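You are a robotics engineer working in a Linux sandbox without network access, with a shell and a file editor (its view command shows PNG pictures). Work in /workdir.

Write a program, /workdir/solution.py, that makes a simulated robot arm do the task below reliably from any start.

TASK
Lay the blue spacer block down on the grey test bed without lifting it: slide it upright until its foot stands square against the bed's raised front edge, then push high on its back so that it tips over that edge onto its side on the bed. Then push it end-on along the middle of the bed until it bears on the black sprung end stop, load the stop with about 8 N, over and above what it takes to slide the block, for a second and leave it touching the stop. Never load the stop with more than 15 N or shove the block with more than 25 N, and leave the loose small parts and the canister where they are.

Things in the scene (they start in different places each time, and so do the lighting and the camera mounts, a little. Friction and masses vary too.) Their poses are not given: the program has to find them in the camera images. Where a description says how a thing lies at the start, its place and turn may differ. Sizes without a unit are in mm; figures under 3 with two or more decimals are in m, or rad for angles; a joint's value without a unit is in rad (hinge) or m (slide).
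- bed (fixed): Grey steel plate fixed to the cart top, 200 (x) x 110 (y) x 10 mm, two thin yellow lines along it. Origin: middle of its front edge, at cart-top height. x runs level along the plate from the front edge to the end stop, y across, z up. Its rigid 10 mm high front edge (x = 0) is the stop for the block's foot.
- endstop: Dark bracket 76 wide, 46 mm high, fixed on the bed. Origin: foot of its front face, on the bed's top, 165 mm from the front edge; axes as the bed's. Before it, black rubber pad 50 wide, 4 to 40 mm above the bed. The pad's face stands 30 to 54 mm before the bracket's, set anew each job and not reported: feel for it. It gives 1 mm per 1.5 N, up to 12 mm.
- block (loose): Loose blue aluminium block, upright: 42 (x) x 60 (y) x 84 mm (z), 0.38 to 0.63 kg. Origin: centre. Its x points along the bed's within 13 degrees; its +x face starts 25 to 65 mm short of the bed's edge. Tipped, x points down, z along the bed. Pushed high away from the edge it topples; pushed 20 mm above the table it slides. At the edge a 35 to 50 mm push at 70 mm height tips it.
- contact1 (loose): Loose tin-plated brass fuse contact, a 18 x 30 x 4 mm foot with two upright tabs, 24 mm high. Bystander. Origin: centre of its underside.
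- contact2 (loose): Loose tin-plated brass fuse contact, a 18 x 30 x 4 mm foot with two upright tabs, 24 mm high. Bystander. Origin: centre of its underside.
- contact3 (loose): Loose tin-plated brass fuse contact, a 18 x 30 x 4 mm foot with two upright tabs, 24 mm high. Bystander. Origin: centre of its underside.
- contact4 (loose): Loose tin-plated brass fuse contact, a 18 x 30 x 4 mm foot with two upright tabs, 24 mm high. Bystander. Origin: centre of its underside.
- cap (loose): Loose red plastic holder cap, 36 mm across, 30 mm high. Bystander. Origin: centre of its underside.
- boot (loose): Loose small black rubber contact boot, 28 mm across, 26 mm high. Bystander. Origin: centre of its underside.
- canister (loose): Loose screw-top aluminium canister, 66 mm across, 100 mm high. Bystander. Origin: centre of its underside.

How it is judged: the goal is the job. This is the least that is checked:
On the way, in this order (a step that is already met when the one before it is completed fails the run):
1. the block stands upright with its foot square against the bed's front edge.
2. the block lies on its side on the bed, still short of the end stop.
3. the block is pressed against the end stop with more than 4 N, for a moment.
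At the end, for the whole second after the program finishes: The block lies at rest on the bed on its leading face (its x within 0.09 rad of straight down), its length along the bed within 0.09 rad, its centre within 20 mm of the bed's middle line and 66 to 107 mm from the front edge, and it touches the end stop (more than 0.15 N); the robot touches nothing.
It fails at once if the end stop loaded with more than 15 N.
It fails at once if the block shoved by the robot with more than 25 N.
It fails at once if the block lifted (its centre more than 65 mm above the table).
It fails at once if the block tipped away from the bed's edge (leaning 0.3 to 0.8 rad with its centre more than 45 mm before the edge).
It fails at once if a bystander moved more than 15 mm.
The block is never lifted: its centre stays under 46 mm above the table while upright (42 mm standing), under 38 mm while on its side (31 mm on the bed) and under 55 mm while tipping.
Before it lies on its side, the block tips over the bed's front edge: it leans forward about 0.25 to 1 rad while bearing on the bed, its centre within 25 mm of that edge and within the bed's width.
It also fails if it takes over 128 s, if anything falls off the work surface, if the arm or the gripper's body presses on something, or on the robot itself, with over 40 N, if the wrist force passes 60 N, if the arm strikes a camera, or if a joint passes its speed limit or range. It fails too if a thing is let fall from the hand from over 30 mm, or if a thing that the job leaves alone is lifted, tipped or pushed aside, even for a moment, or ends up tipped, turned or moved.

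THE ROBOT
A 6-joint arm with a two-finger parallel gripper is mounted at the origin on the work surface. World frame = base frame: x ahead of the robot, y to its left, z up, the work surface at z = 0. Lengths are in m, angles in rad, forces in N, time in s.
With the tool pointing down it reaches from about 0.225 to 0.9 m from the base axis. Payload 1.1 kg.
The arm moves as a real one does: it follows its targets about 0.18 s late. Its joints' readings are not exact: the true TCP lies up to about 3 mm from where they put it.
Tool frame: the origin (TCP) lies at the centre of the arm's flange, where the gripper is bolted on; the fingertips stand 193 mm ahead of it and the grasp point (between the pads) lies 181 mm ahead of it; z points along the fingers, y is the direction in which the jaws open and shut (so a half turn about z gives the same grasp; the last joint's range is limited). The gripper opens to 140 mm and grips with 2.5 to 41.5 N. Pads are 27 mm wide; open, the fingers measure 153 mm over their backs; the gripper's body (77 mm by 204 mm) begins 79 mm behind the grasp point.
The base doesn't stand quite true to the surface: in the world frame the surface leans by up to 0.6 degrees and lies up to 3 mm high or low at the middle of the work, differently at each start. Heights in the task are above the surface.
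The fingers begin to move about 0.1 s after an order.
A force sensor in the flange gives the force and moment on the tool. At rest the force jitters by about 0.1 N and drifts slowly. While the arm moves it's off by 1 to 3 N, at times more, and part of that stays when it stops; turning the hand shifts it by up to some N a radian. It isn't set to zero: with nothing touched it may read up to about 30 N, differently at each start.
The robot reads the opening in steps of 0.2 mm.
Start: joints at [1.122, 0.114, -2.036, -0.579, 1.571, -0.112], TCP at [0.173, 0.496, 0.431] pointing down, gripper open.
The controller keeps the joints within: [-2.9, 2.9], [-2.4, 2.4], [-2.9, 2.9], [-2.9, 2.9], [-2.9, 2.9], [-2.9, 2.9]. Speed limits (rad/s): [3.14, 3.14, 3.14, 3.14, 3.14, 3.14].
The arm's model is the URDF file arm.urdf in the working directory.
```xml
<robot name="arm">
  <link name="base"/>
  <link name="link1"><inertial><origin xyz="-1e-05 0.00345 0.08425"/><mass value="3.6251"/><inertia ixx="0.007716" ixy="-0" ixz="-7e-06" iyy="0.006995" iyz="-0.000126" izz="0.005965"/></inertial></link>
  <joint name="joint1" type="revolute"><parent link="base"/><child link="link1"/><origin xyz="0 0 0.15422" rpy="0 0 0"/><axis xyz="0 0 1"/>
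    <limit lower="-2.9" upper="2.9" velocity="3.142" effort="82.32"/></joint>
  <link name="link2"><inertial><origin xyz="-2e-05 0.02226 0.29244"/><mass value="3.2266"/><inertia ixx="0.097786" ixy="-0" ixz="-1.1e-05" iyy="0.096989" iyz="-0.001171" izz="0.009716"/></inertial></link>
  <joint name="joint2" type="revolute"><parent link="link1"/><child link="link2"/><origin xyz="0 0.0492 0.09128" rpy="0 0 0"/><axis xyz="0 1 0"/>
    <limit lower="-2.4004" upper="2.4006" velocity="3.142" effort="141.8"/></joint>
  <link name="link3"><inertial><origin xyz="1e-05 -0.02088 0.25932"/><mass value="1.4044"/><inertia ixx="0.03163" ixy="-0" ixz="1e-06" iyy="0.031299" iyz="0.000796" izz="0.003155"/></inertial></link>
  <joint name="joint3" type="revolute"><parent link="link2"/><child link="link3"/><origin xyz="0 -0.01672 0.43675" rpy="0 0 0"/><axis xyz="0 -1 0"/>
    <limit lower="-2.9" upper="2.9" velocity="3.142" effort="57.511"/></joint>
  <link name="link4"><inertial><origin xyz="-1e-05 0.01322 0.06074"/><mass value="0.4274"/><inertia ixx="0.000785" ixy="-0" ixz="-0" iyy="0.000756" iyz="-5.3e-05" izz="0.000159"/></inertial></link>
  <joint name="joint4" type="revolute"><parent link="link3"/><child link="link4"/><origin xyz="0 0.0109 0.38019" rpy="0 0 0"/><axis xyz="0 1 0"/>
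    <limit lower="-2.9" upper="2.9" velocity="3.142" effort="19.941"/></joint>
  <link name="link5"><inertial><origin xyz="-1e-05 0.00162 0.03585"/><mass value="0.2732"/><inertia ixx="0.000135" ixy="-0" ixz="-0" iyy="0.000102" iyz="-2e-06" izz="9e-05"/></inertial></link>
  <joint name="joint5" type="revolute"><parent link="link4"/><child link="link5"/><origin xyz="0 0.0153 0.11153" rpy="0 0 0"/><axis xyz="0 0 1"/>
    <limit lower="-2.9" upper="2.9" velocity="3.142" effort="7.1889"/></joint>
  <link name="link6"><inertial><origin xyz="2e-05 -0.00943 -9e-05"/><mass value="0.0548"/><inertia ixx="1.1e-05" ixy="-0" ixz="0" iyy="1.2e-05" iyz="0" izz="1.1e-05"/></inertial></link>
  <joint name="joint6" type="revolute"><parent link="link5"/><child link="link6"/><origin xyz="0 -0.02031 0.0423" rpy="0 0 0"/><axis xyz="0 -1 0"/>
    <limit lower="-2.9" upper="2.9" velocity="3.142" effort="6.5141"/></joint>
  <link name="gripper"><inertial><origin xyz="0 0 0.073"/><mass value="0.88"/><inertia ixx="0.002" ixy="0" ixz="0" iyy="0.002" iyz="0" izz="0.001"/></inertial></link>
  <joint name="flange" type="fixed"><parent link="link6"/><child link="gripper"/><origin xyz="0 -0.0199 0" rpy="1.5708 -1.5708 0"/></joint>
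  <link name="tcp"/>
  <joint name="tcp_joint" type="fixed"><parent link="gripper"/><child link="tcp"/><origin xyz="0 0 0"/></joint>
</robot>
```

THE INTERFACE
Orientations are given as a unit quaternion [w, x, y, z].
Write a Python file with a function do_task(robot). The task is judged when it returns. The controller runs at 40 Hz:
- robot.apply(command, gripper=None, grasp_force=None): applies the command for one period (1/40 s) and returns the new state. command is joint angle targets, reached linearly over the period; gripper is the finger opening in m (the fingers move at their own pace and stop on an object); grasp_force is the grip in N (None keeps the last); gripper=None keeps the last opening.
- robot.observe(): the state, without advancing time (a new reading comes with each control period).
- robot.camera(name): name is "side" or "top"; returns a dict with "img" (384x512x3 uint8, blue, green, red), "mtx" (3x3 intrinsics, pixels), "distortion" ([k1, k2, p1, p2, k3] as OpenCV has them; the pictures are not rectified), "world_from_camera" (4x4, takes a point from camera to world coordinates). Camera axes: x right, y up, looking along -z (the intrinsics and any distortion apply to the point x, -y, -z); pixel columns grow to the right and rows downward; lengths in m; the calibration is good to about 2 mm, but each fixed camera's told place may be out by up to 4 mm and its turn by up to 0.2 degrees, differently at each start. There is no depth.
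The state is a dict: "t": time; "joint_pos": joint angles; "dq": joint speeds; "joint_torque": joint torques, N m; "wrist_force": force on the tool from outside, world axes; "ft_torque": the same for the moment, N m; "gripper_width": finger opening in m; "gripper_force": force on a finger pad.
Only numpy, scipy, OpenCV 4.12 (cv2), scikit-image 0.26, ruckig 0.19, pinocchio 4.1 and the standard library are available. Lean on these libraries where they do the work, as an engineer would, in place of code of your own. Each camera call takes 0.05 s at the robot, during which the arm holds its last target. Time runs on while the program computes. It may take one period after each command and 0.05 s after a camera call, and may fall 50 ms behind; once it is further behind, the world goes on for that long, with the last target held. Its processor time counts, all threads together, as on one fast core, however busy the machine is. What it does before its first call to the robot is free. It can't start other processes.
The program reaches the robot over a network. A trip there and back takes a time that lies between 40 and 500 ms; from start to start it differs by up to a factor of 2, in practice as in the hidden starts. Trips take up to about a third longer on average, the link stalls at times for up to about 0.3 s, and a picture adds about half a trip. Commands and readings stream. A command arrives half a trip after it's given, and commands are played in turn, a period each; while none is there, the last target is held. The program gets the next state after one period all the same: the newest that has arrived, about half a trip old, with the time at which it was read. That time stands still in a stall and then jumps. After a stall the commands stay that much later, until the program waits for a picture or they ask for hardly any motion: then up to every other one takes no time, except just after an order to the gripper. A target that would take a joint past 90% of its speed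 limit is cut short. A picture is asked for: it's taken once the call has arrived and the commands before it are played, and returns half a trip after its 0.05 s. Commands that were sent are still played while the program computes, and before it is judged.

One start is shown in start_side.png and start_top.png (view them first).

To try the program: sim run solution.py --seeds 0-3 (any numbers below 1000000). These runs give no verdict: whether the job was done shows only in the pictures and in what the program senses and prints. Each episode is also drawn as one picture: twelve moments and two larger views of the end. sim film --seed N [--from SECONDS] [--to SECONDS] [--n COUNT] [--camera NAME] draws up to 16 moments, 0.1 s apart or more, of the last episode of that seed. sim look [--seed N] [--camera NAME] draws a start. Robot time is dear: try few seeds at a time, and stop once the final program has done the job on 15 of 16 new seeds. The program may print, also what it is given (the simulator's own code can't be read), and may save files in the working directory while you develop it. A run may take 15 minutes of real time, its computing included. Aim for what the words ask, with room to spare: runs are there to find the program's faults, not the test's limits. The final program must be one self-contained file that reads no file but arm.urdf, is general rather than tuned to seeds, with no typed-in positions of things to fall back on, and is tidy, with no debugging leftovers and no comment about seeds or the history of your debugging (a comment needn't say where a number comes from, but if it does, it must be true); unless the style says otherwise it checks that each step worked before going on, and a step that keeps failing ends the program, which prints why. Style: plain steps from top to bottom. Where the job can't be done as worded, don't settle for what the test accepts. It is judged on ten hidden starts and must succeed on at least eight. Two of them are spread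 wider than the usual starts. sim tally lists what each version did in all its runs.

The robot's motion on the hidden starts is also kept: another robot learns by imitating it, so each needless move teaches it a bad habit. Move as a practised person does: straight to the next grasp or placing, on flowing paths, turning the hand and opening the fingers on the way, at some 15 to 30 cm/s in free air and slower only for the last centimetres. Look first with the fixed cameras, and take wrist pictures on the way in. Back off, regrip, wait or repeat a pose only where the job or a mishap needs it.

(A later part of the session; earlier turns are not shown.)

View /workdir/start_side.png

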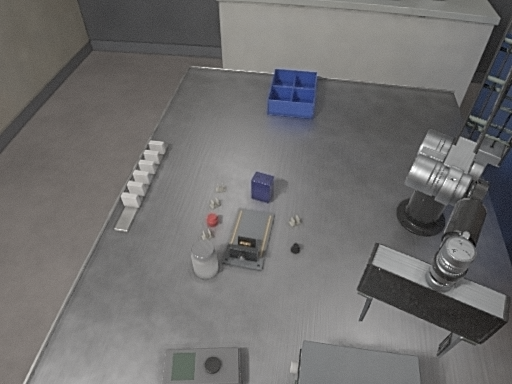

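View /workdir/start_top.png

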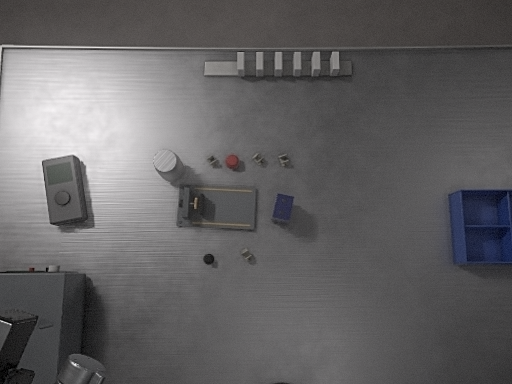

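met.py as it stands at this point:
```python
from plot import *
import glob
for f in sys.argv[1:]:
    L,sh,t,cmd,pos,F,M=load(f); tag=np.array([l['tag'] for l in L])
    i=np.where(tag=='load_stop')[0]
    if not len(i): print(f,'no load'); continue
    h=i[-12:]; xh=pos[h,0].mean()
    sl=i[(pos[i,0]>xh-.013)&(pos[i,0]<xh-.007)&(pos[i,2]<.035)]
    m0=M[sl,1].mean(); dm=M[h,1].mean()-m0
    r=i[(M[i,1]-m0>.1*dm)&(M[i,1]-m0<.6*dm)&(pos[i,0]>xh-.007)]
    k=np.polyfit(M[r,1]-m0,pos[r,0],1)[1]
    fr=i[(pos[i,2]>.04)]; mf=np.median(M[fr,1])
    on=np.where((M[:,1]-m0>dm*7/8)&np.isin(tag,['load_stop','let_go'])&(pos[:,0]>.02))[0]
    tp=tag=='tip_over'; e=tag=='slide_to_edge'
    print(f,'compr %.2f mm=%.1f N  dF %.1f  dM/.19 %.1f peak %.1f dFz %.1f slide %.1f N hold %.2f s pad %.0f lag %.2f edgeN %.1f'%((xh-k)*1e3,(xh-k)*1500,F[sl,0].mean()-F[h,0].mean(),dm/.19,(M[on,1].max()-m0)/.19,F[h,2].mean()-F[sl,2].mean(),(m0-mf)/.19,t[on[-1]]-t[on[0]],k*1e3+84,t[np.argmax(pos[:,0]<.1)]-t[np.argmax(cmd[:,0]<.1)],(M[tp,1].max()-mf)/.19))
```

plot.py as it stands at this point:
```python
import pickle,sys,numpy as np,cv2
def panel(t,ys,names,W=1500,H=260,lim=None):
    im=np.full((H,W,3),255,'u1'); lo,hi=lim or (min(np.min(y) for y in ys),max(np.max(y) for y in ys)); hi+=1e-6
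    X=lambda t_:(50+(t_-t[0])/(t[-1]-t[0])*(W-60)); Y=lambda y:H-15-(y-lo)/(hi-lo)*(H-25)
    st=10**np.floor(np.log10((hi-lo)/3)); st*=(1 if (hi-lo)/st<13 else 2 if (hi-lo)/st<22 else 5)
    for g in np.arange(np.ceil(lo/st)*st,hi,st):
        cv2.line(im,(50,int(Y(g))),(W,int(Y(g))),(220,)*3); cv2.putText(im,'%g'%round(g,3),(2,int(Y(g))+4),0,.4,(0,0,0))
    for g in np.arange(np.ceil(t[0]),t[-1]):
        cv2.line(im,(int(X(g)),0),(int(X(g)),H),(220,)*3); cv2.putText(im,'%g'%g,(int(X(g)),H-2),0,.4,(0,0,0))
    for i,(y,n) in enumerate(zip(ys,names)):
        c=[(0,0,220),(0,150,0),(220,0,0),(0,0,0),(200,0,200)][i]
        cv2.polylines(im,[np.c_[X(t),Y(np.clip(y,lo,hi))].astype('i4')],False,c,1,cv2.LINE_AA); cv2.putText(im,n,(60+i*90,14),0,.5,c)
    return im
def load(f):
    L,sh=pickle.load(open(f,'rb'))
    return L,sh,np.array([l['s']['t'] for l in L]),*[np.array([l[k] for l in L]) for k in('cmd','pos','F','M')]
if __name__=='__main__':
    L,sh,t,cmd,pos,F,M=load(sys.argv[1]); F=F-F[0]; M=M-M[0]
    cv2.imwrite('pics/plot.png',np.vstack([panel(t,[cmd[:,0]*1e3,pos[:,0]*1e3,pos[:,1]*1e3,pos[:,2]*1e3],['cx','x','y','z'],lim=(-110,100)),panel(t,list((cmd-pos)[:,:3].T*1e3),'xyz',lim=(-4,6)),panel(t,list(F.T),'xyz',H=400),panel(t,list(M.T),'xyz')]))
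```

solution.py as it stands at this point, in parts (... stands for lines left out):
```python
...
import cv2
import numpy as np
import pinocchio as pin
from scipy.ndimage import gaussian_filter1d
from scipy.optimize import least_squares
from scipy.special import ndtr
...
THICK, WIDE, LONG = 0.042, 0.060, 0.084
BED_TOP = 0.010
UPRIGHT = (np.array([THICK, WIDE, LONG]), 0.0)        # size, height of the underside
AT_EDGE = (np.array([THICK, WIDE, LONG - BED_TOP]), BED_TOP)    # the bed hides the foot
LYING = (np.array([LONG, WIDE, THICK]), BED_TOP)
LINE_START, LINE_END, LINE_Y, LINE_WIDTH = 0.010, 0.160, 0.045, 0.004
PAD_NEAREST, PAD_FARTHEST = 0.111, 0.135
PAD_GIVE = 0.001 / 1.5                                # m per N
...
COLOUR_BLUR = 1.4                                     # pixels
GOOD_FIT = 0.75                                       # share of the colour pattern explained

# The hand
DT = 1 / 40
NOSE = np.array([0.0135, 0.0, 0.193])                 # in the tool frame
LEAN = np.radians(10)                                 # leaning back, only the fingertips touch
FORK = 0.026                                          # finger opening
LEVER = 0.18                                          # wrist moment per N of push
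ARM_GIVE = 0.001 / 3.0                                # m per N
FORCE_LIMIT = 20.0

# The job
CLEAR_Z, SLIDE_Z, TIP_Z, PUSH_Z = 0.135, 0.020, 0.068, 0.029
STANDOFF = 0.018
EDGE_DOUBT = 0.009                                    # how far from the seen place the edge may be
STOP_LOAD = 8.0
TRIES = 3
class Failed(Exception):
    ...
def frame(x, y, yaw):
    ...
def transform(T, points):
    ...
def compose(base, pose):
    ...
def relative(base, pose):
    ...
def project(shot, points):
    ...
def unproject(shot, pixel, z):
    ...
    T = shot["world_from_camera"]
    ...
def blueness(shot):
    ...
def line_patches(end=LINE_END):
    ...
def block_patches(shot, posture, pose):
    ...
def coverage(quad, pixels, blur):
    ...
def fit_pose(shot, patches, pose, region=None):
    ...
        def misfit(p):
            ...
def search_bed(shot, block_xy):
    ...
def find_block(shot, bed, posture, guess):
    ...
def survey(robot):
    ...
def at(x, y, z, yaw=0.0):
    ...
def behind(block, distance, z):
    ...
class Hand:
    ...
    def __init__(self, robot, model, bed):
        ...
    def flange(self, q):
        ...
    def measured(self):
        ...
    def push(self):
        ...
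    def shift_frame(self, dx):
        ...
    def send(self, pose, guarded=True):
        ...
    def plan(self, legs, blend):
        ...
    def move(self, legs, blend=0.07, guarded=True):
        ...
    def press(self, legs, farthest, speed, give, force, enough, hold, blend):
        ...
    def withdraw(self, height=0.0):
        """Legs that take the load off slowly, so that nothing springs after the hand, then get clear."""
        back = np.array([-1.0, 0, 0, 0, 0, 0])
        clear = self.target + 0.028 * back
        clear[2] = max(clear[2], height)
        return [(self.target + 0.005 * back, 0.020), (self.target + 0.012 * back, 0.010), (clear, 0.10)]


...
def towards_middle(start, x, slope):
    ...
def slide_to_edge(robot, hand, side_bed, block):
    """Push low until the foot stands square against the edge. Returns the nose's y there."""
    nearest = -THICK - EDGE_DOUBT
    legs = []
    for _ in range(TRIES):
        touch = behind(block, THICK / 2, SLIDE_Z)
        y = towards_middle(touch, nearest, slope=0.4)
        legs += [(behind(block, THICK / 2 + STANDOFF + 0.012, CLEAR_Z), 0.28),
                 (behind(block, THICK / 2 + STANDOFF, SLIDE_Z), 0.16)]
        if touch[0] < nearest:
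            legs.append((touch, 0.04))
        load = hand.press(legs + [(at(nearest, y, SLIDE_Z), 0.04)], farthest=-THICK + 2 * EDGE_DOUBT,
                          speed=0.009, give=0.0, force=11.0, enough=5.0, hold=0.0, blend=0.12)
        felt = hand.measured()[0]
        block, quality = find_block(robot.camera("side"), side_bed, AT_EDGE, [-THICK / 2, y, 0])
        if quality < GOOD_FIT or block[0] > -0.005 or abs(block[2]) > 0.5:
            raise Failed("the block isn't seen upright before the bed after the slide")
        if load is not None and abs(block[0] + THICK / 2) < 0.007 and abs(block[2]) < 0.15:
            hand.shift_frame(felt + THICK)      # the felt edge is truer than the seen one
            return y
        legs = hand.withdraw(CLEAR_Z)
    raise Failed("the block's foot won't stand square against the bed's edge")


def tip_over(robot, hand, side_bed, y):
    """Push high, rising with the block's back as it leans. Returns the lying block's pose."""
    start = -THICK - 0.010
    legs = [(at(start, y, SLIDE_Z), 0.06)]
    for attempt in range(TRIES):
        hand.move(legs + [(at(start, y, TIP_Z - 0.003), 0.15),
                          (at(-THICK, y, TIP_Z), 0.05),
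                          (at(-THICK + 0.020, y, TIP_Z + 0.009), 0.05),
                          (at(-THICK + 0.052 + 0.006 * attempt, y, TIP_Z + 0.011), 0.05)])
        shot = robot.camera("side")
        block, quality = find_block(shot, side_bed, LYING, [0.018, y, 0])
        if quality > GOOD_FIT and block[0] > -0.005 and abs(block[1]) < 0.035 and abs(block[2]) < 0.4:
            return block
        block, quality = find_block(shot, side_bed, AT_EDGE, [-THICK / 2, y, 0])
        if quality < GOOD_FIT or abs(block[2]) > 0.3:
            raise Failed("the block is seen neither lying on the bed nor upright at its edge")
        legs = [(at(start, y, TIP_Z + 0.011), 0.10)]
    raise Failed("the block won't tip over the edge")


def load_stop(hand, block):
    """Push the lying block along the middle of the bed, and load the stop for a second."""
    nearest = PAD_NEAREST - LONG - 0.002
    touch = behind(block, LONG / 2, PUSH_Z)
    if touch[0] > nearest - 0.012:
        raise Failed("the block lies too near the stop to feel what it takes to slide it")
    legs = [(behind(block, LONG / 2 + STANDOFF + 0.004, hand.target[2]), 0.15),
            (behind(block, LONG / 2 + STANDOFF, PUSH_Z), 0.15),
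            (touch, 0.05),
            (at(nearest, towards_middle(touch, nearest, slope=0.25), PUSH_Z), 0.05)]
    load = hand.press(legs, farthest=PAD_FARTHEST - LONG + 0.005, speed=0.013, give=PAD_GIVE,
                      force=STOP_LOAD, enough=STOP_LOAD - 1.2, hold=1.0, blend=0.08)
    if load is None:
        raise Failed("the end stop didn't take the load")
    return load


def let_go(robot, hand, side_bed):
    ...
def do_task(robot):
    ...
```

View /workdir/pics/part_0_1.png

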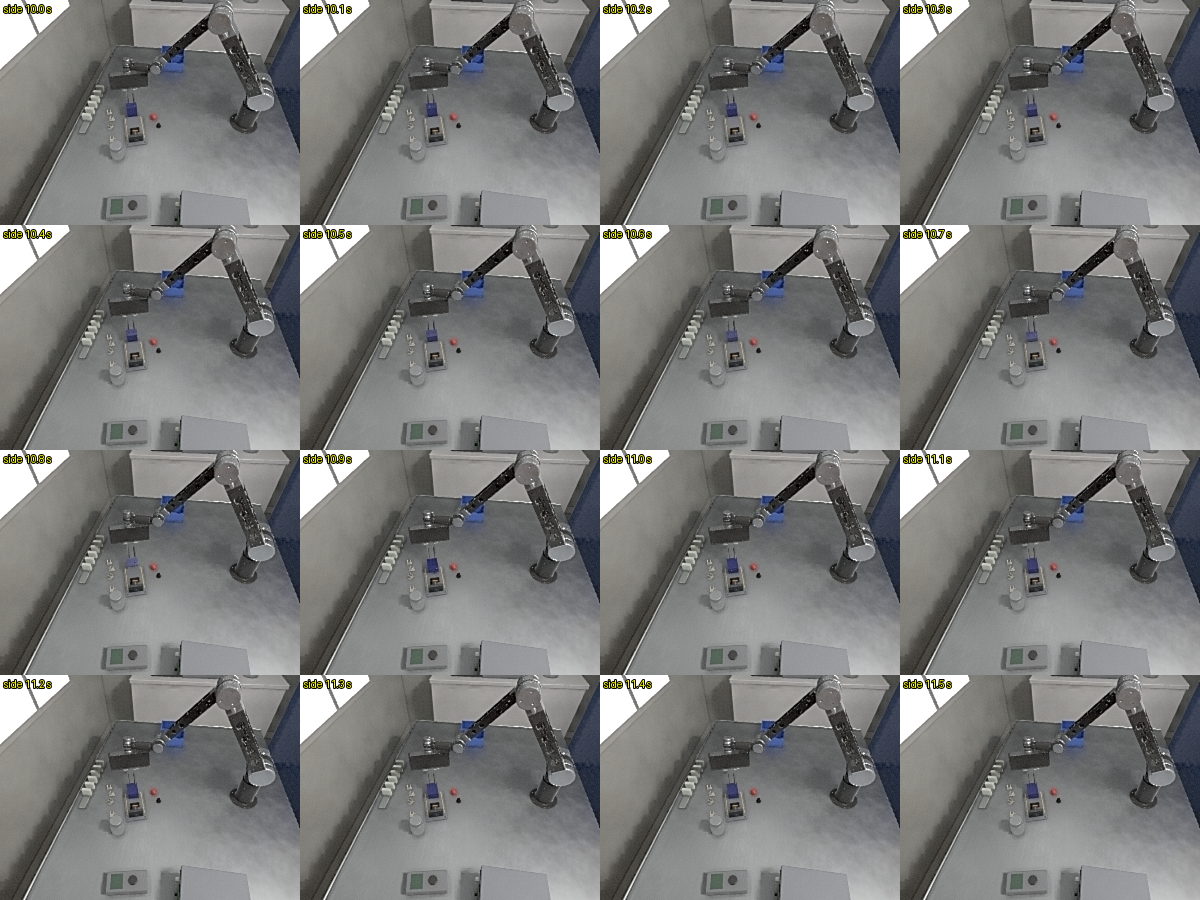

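```bash
cd /workdir; python3 - <<'E'
s=open('solution.py').read()
def rep(a,b):
    global s
    assert s.count(a)==1,a
    s=s.replace(a,b)
rep('LEVER = 0.18 ','LEVER = 0.19 ')
rep('0.001 / 3.0','0.001 / 3.3')
rep('''        shot = robot.camera("side")
        block, quality = find_block(shot, side_bed, LYING, [0.018, y, 0])
        if quality > GOOD_FIT and block[0] > -0.005 and abs(block[1]) < 0.035 and abs(block[2]) < 0.4:
            return block
''','''        for _ in range(2):                      # the first picture may catch it still falling
            shot = robot.camera("side")
            block, quality = find_block(shot, side_bed, LYING, [0.015, y, 0])
            if quality > GOOD_FIT and block[0] > -0.005 and abs(block[1]) < 0.035 and abs(block[2]) < 0.4:
                return block
''')
rep('PAD_FARTHEST - LONG + 0.005','PAD_FARTHEST - LONG + 0.008')
open('solution.py','w').write(s)
t=s.replace('if load is not None and abs','if _ > 0 and load is not None and abs').replace('-THICK + 0.052 + 0.006 * attempt','(-THICK + 0.052 if attempt else -THICK+.012)').replace('(at(-THICK + 0.020, y, TIP_Z + 0.009), 0.05),','(at(-THICK + (0.020 if attempt else .008), y, TIP_Z + (0.009 if attempt else .004)), 0.05),')
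tail=open('dev_tail.py').read()+'''
_lg=let_go
def let_go(robot,hand,sb):
    p=hand.target.copy(); _lg(robot,hand,sb); TAG[0]='creep'
    for i in range(60): hand.send(hand.target)
    d=np.array([1.,0,0,0,0,0])
    hand.move([(p-.02*d,.1),(p-.011*d,.03),(p-.004*d,.003)])
    for i in range(25): hand.send(hand.target)
'''
open('dev2.py','w').write(t+tail)
open('dev3.py','w').write(s+tail)
E
rm logs/*; sim run dev2.py --seeds 1-1;  sim run dev3.py --seeds 4-4; python3 met.py logs/*
cat > t4.py <<'E'
from plot import *
import glob
ims=[]
for f in sorted(glob.glob('logs/*')):
    L,sh,t,cmd,pos,F,M=load(f); tag=np.array([l['tag'] for l in L])
    x1=pos[tag=='load_stop',0][-1]*1e3; im=np.full((500,750,3),255,'u1'); m0=np.median(M[tag=='creep',1][:60])
    for g in range(10): cv2.line(im,(0,450-g*45),(750,450-g*45),(220,)*3); cv2.putText(im,'%dN'%g,(0,450-g*45),0,.4,(0,0,0))
    for g in range(-10,1): cv2.line(im,(720+g*70,0),(720+g*70,500),(220,)*3); cv2.putText(im,'%d'%g,(720+g*70,490),0,.4,(0,0,0))
    for n,c in(('load_stop',(0,0,220)),('let_go',(0,150,0)),('creep',(220,0,0))):
        i=tag==n; cv2.polylines(im,[np.c_[720+(pos[i,0]*1e3-x1)*70,450-(M[i,1]-m0)/.19*45].astype('i4')],False,c,1,cv2.LINE_AA)
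    ims.append(im)
cv2.imwrite('pics/creep.png',np.hstack(ims))
E
python3 t4.py; python3 plot.py logs/l_0*
```

View /workdir/pics/creep.png

View /workdir/pics/plot.png

```text
seed 1: ran (33.33 s, 0.11 s of it while the program computed)
  peaks (forces smoothed over 0.04 s; joint_speed as a share of its limit): {'wrist_N': 7.99, 'joint_speed': 0.28}
  printed:
     block [-73.4  -1.6  -2.9] guess [-75.4  -2.    0. ] q0.97
    slide_to_edge block [-21.5  -1.1  -0.3] guess [-21.   0.   0.] q0.98
    slide_to_edge block [-21.5  -0.9  -0.3] guess [-21.  -1.   0.] q0.97
    edge shift -3.8
    tip_over block [-25.   -0.4  -0.7] guess [15. -1.  0.] q0.91
    tip_over block [-23.2  -0.4  -1. ] guess [15. -1.  0.] q0.91
    tip_over block [-18.8  -0.8  -0.3] guess [-21.  -1.   0.] q0.96
    tip_over block [15.6 -1.3 -0.3] guess [15. -1.  0.] q0.95
    let_go block [75.4 -1.  -0.7] guess [72.1  0.   0. ] q0.93
    Done: the stop was loaded with 7.9 N.
    logs/l_0_909.pkl
seed 1 drawn, picture: /workdir/pics/film_26_1.png
1 run
seed 4: ran (28.04 s, 0.07 s of it while the program computed)
  peaks (forces smoothed over 0.04 s; joint_speed as a share of its limit): {'wrist_N': 12.4, 'joint_speed': 0.26}
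  printed:
     block [-62.9  -3.2  -8.2] guess [-63.2  -5.9   0. ] q0.96
    slide_to_edge block [-19.2   0.4  -1.9] guess [-21.   0.   0.] q0.94
    edge shift 0.0
    tip_over block [15.6  3.2 -2.8] guess [15.  0.  0.] q0.91
    let_go block [93.2 -7.3 -0.9] guess [87.6  0.   0. ] q0.97
    Done: the stop was loaded with 8.2 N.
    logs/l_1_267.pkl
seed 4 drawn, picture: /workdir/pics/film_27_4.png
1 run
logs/l_0_909.pkl compr 5.38 mm=8.1 N  dF 6.4  dM/.19 7.8 peak 7.9 dFz -1.8 slide 0.9 N hold 1.73 s pad 114 lag 0.52 edgeN 8.2
logs/l_1_267.pkl compr 5.90 mm=8.8 N  dF 7.9  dM/.19 8.1 peak 8.2 dFz 2.7 slide 1.4 N hold 1.74 s pad 129 lag 0.65 edgeN 10.9
```

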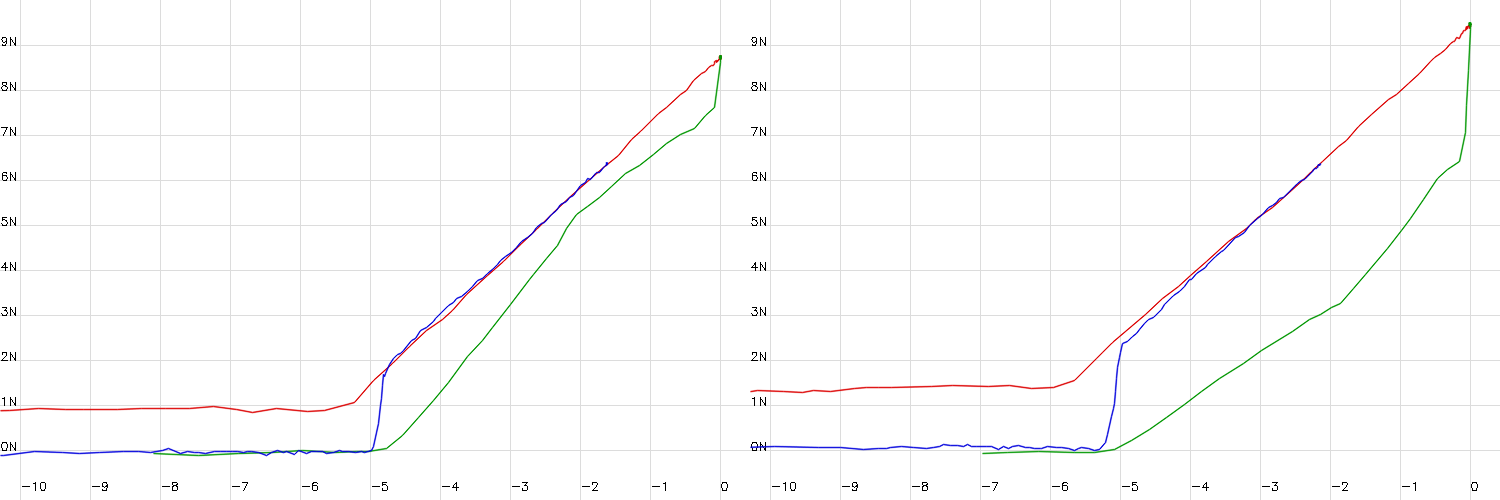

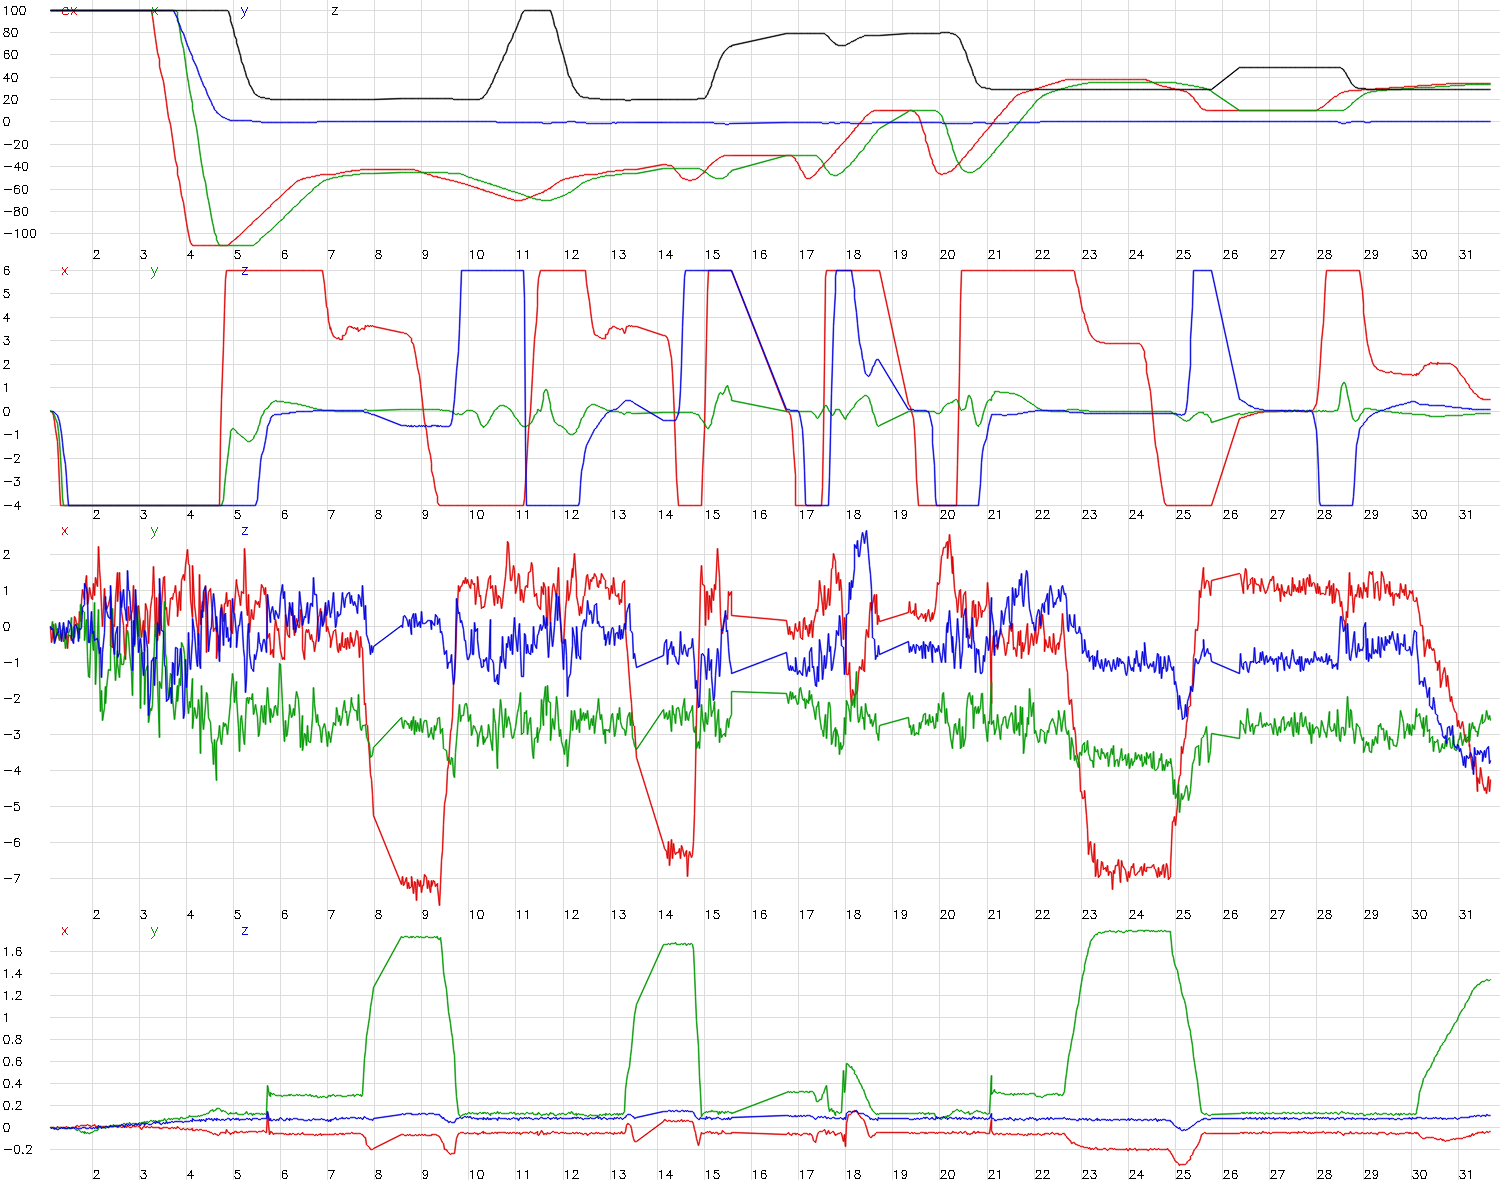

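```bash
cd /workdir; cat > ov.py <<'E'
import sys,pickle
from solution import *
rows=[]
for f in sys.argv[1:]:
    L,SH=pickle.load(open(f,'rb')); r=[]
    for shot,bed,post,g,(p,q) in SH[-3:]:
        w=compose(bed,p); u,v=project(shot,transform(frame(*bed),[[.05,0,.03]]))[0].astype(int); K=5
        im=cv2.resize(shot['img'][v-45:v+45,u-45:u+45],None,fx=K,fy=K,interpolation=cv2.INTER_CUBIC)
        for P,T in((block_patches(shot,post,w),w),(line_patches(),bed)):
            for qd in project(shot,transform(frame(*T),P)): cv2.polylines(im,[((qd-[u-45,v-45]+.5)*K).astype('i4')],True,(0,255,0),1)
        r.append(im)
    rows.append(np.hstack(r))
cv2.imwrite('pics/ov.png',np.vstack(rows))
E
python3 ov.py logs/l_1* logs/l_0*
```

View /workdir/pics/ov.png

View /workdir/pics/film_27_4.png

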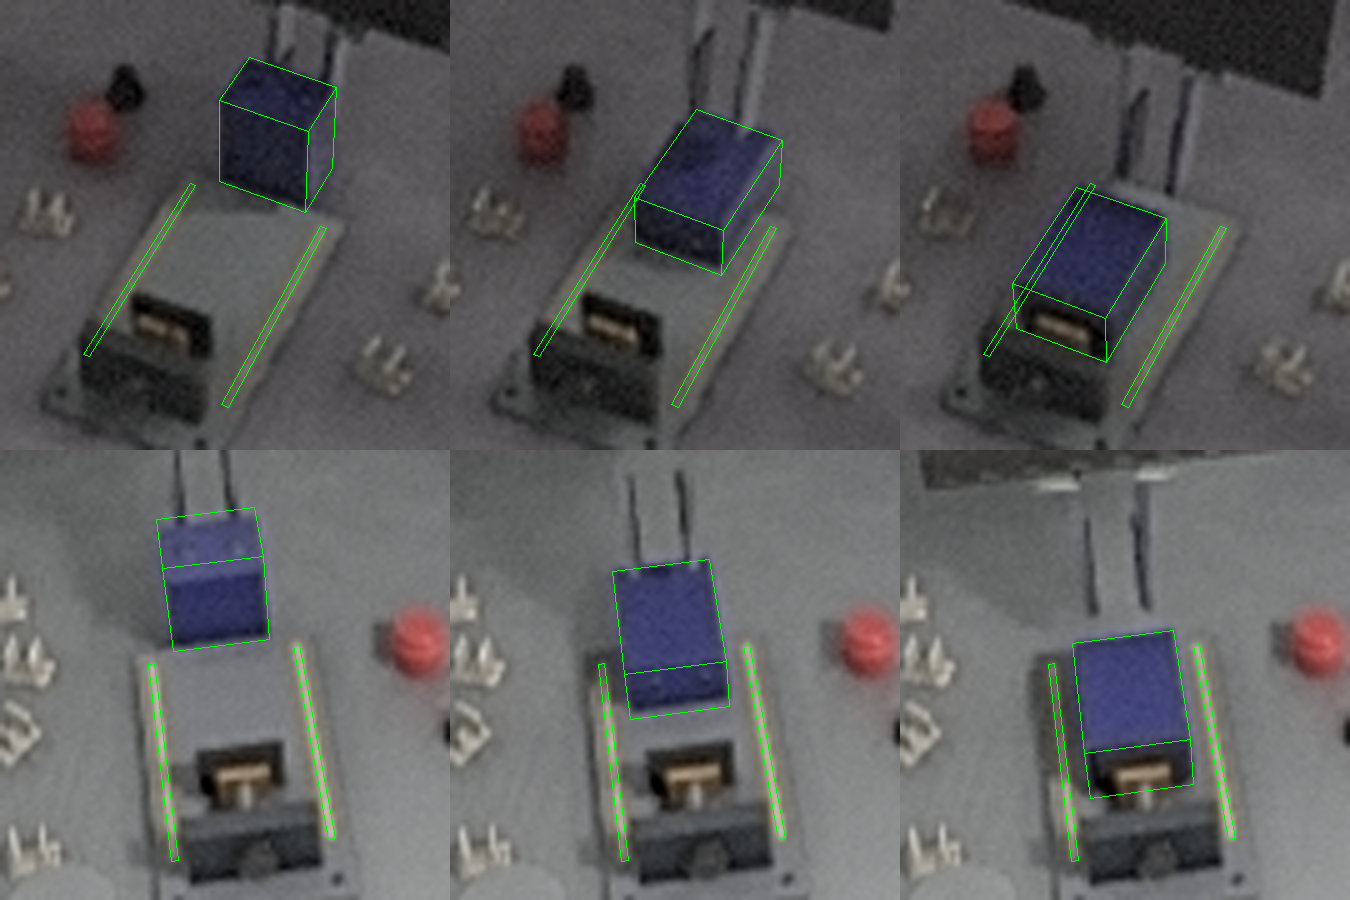

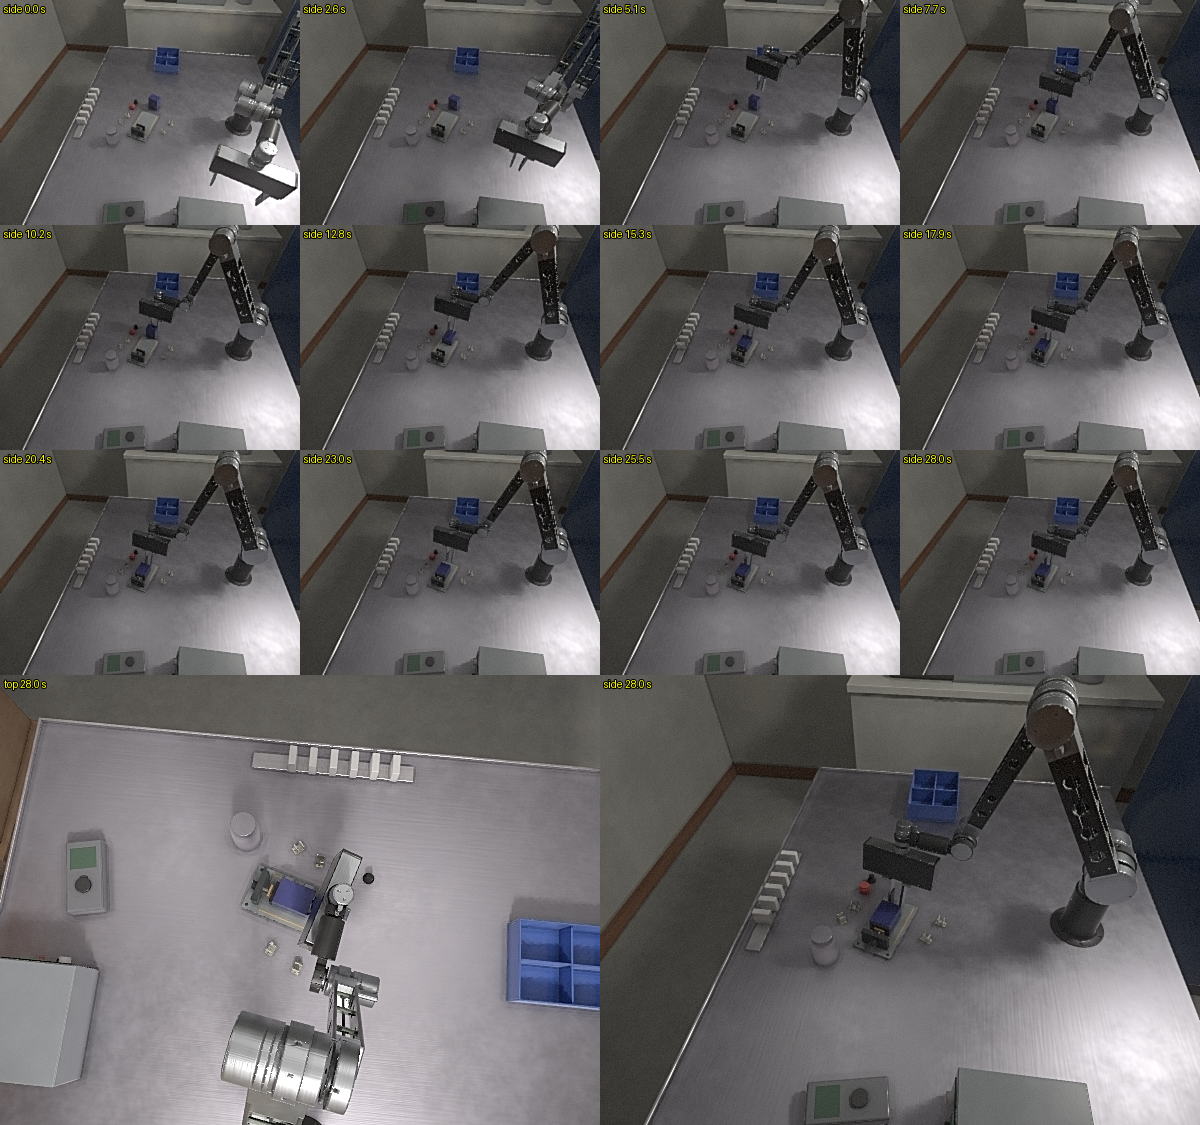

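```bash
cd /workdir; python3 - <<'E'
s=open('solution.py').read()
def rep(a,b):
    global s
    assert s.count(a)==1,a
    s=s.replace(a,b)
rep('''abs(block[2]) < 0.4:
                return block
''','''abs(block[2]) < 0.4:
                fell_straight = abs(block[1] - y) < 0.005 and abs(block[2]) < 0.1   # within the picture's error
                return np.array([block[0], y, 0.0]) if fell_straight else block
''')
rep('0.012 * back, 0.010','0.012 * back, 0.009')
open('solution.py','w').write(s)
E
rm logs/*; cat solution.py dev_tail.py > dev.py; sim run dev.py --seeds 12,15,16,9 || true; python3 met.py logs/*; python3 ov.py logs/*
```

View /workdir/pics/ov.png

```text
seed 12: ran (19.11 s, 0.33 s of it while the program computed)
  peaks (forces smoothed over 0.04 s; joint_speed as a share of its limit): {'wrist_N': 16.86, 'joint_speed': 0.26}
  printed:
     block [-72.2  -5.3  -9.7] guess [-71.2  -7.3   0. ] q0.97
    slide_to_edge block [-26.7   2.8  -3.6] guess [-21.   0.   0.] q0.94
    edge shift -2.6
    tip_over block [9.  0.4 2.9] guess [15.  0.  0.] q0.87
    let_go block [84.1  1.3 -5.9] guess [78.8  0.   0. ] q0.78
    Done: the stop was loaded with 8.6 N.
    logs/l_1_415.pkl
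seed 15: ran (19.73 s, 0.17 s of it while the program computed)
  peaks (forces smoothed over 0.04 s; joint_speed as a share of its limit): {'wrist_N': 17.96, 'joint_speed': 0.27}
  printed:
     block [-65.1  -7.8  -4.3] guess [-64.9 -10.3   0. ] q0.97
    slide_to_edge block [-21.7   2.5   1.4] guess [-21.   0.   0.] q0.95
    edge shift -3.8
    tip_over block [10.6  0.4  1.7] guess [15.  0.  0.] q0.93
    let_go block [85.5 -2.4 -6.1] guess [81.6  0.   0. ] q0.88
    Done: the stop was loaded with 8.6 N.
    logs/l_0_246.pkl
seed 16: ran (20.62 s, 0.45 s of it while the program computed)
  peaks (forces smoothed over 0.04 s; joint_speed as a share of its limit): {'wrist_N': 9.14, 'joint_speed': 0.27}
  printed:
     block [-62.  -10.6   9. ] guess [-63.  -14.8   0. ] q0.97
    slide_to_edge block [-22.6  -0.1  -1.2] guess [-21.   -1.2   0. ] q0.95
    edge shift 3.0
    tip_over block [11.4 -0.6  1.4] guess [15.  -1.2  0. ] q0.92
    let_go block [81.5 -0.4 -4.5] guess [77.7  0.   0. ] q0.91
    Done: the stop was loaded with 8.0 N.
    logs/l_2_56.pkl
seed 9: ran (21.41 s, 0.56 s of it while the program computed)
  peaks (forces smoothed over 0.04 s; joint_speed as a share of its limit): {'wrist_N': 10.67, 'joint_speed': 0.34}
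  printed:
     block [-58.7  10.1  10. ] guess [-60.9   6.8   0. ] q0.97
    slide_to_edge block [-22.8  -0.3   1.3] guess [-21.   0.   0.] q0.98
    edge shift -3.5
    tip_over block [14.   0.7 -1.3] guess [15.  0.  0.] q0.93
    let_go block [85.6 -0.1 -0.1] guess [83.8  0.   0. ] q0.91
    Done: the stop was loaded with 8.3 N.
    logs/l_3_783.pkl
seed 9 drawn, picture: /workdir/pics/film_31_9.png
seed 12 drawn, picture: /workdir/pics/film_31_12.png
seed 15 drawn, picture: /workdir/pics/film_31_15.png
seed 16 drawn, picture: /workdir/pics/film_31_16.png
4 run
logs/l_0_246.pkl compr 5.86 mm=8.8 N  dF 9.5  dM/.19 8.4 peak 8.5 dFz 6.9 slide 1.2 N hold 1.67 s pad 123 lag 0.50 edgeN 11.7
logs/l_1_415.pkl compr 6.13 mm=9.2 N  dF 9.4  dM/.19 8.6 peak 8.6 dFz 5.6 slide 0.9 N hold 1.57 s pad 120 lag 0.43 edgeN 11.9
logs/l_2_56.pkl compr 5.43 mm=8.1 N  dF 7.7  dM/.19 7.8 peak 7.8 dFz 1.4 slide 0.9 N hold 1.65 s pad 120 lag 0.48 edgeN 9.3
logs/l_3_783.pkl compr 5.66 mm=8.5 N  dF 8.2  dM/.19 8.2 peak 8.2 dFz 0.4 slide 1.3 N hold 1.76 s pad 125 lag 0.59 edgeN 10.6
```

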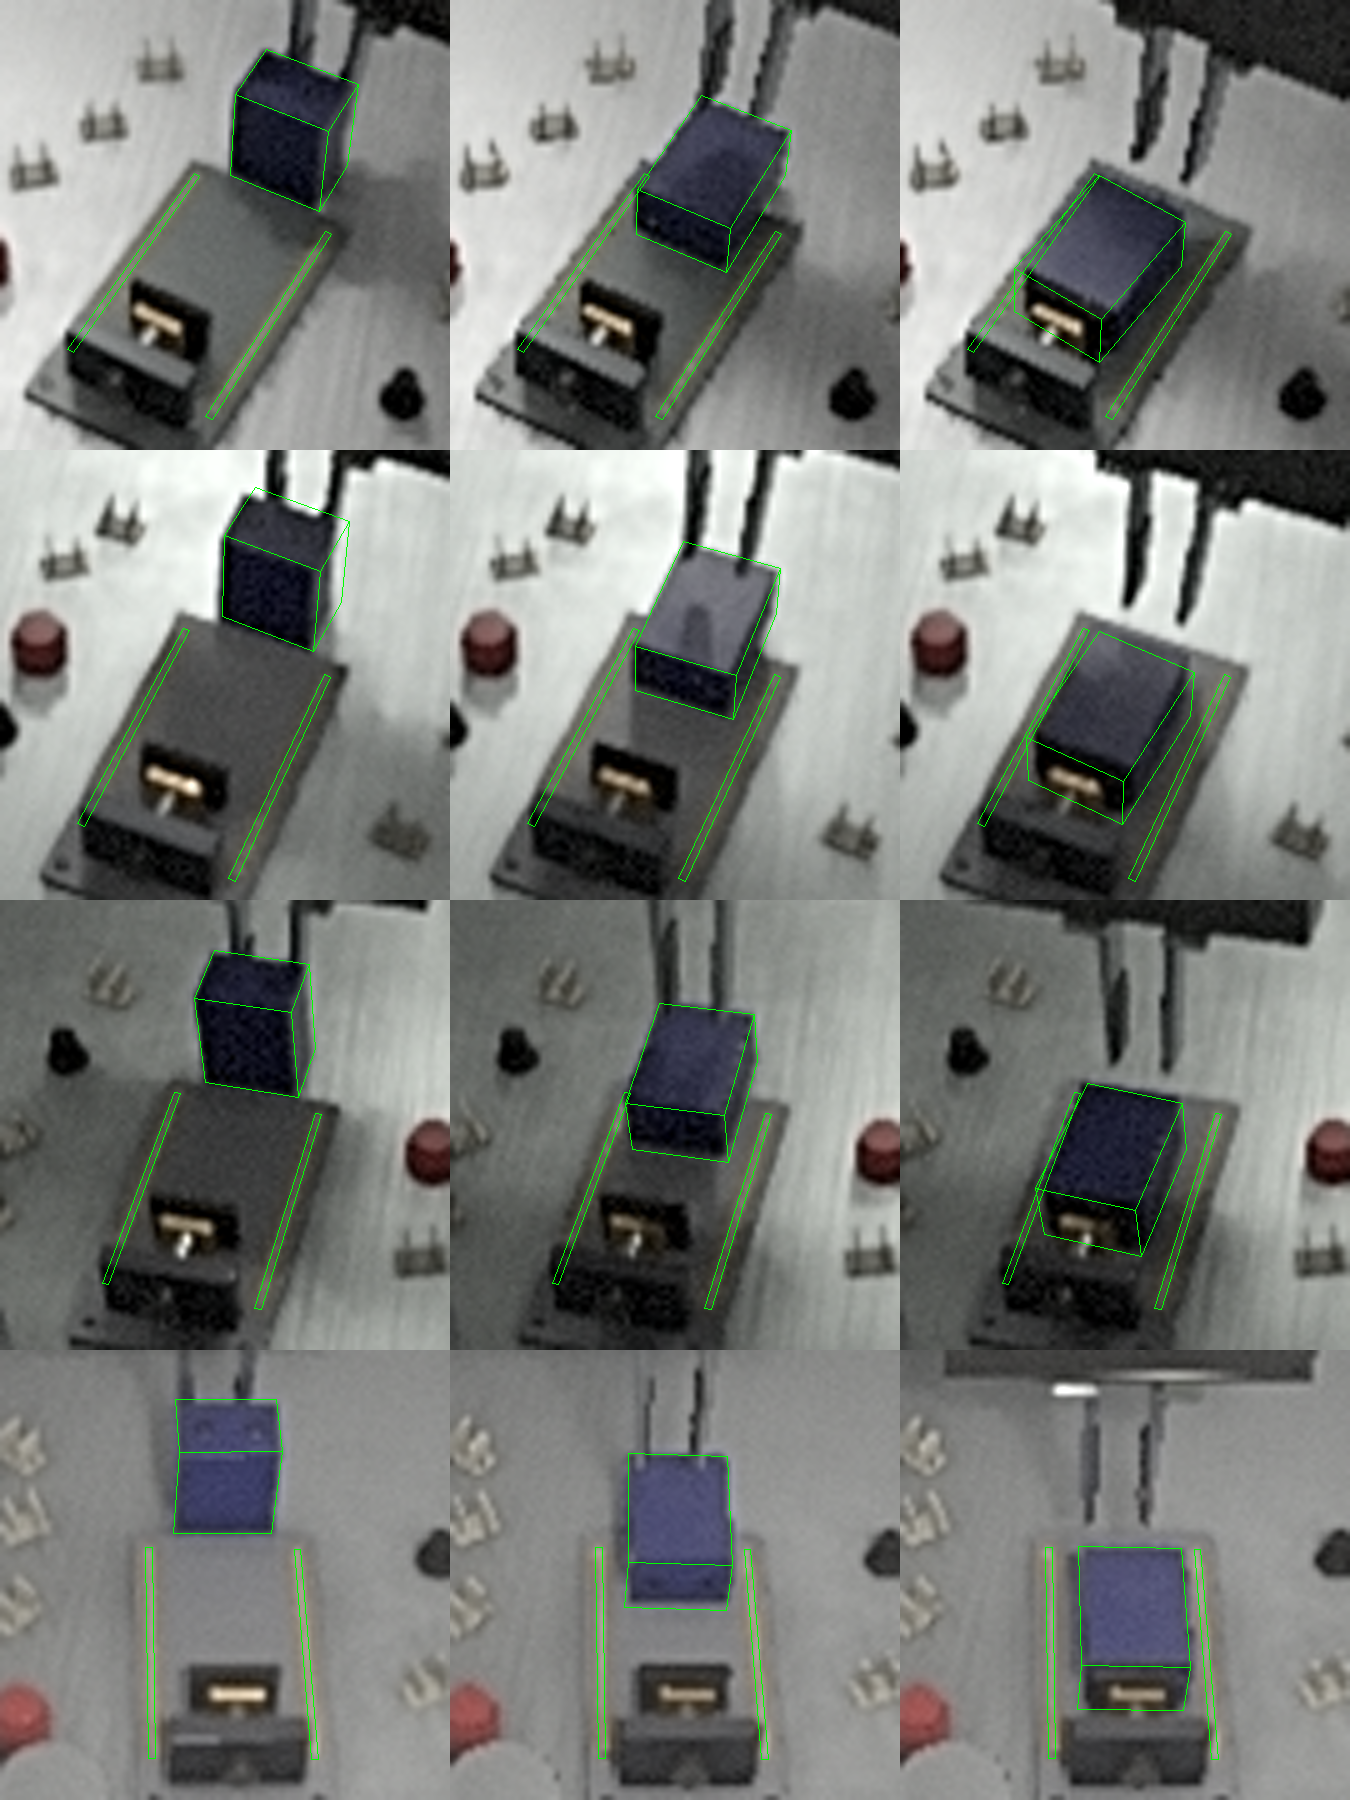

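```bash
cd /workdir; cat > t5.py <<'E'
import sys,pickle,glob
import solution as S
from solution import *
np.set_printoptions(precision=1,suppress=True,linewidth=200)
b0=S.blueness
def clipped(shot):
    b=b0(shot); return np.maximum(b,np.median(b[100:300,150:350]))
def tint(shot):
    b=b0(shot); b=np.maximum(b-np.median(b[100:300,150:350]),0)
    return 50*b/(cv2.GaussianBlur(shot['img'].mean(2),(0,0),1.4)+40)
for f in sorted(glob.glob('logs/*')):
    L,SH=pickle.load(open(f,'rb'))
    for shot,bed,post,g,(p,q) in SH[-3:]:
        o=[]
        for fn in(b0,clipped,tint):
            S.blueness=fn; p,q=find_block(shot,bed,post,g); o.append('%-24s %.2f'%(p*[1e3,1e3,57.3],q))
        print(' | '.join(o))
E
python3 t5.py; python3 - <<'E'
import cv2,numpy as np
cv2.imwrite('/workdir/pics/ends.png',np.hstack([cv2.resize(cv2.imread(f'/workdir/pics/film_31_{s}.png')[800:1010,150:400],None,fx=2,fy=2,interpolation=cv2.INTER_CUBIC) for s in(12,15,16)]))
E
python3 plot.py logs/l_0*
```

View /workdir/pics/ends.png

View /workdir/pics/plot.png

```text
[-21.7   2.5   1.4]      0.95 | [-21.7   2.5   1.5]      0.95 | [-22.8   4.   -3.3]      0.95
[10.6  0.4  1.7]         0.93 | [11.2  0.7  2.1]         0.97 | [9.8 2.2 3.4]            0.95
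[85.5 -2.4 -6.1]         0.88 | [81.2 -0.5 -1.8]         0.99 | [81.  -1.1 -2.1]         0.95
[-26.7   2.8  -3.6]      0.94 | [-26.8   2.8  -3.7]      0.94 | [-26.4   5.2 -11.1]      0.94
[9.  0.4 2.9]            0.87 | [8.7 0.8 2.8]            0.92 | [6.2 1.6 1.4]            0.92
[84.1  1.3 -5.9]         0.78 | [79.2  3.6  0.6]         0.96 | [83.4  3.  -1.4]         0.90
[-22.6  -0.1  -1.2]      0.95 | [-22.6  -0.1  -1.1]      0.95 | [-23.6   1.6  -7.5]      0.95
[11.4 -0.6  1.4]         0.92 | [12.1 -0.2  1.9]         0.97 | [10.1 -0.3  1.4]         0.94
[81.5 -0.4 -4.5]         0.91 | [80.   0.5 -2.6]         0.98 | [81.9  0.6 -1.8]         0.97
[-22.8  -0.3   1.3]      0.98 | [-22.8  -0.3   1.4]      0.98 | [-23.   -0.9   2. ]      0.98
[14.   0.7 -1.3]         0.93 | [14.3  0.7 -1.1]         0.96 | [12.3  0.3 -0.5]         0.95
[85.6 -0.1 -0.1]         0.91 | [85.1  0.2 -0.1]         0.98 | [85.8 -0.1 -0.2]         0.98
```

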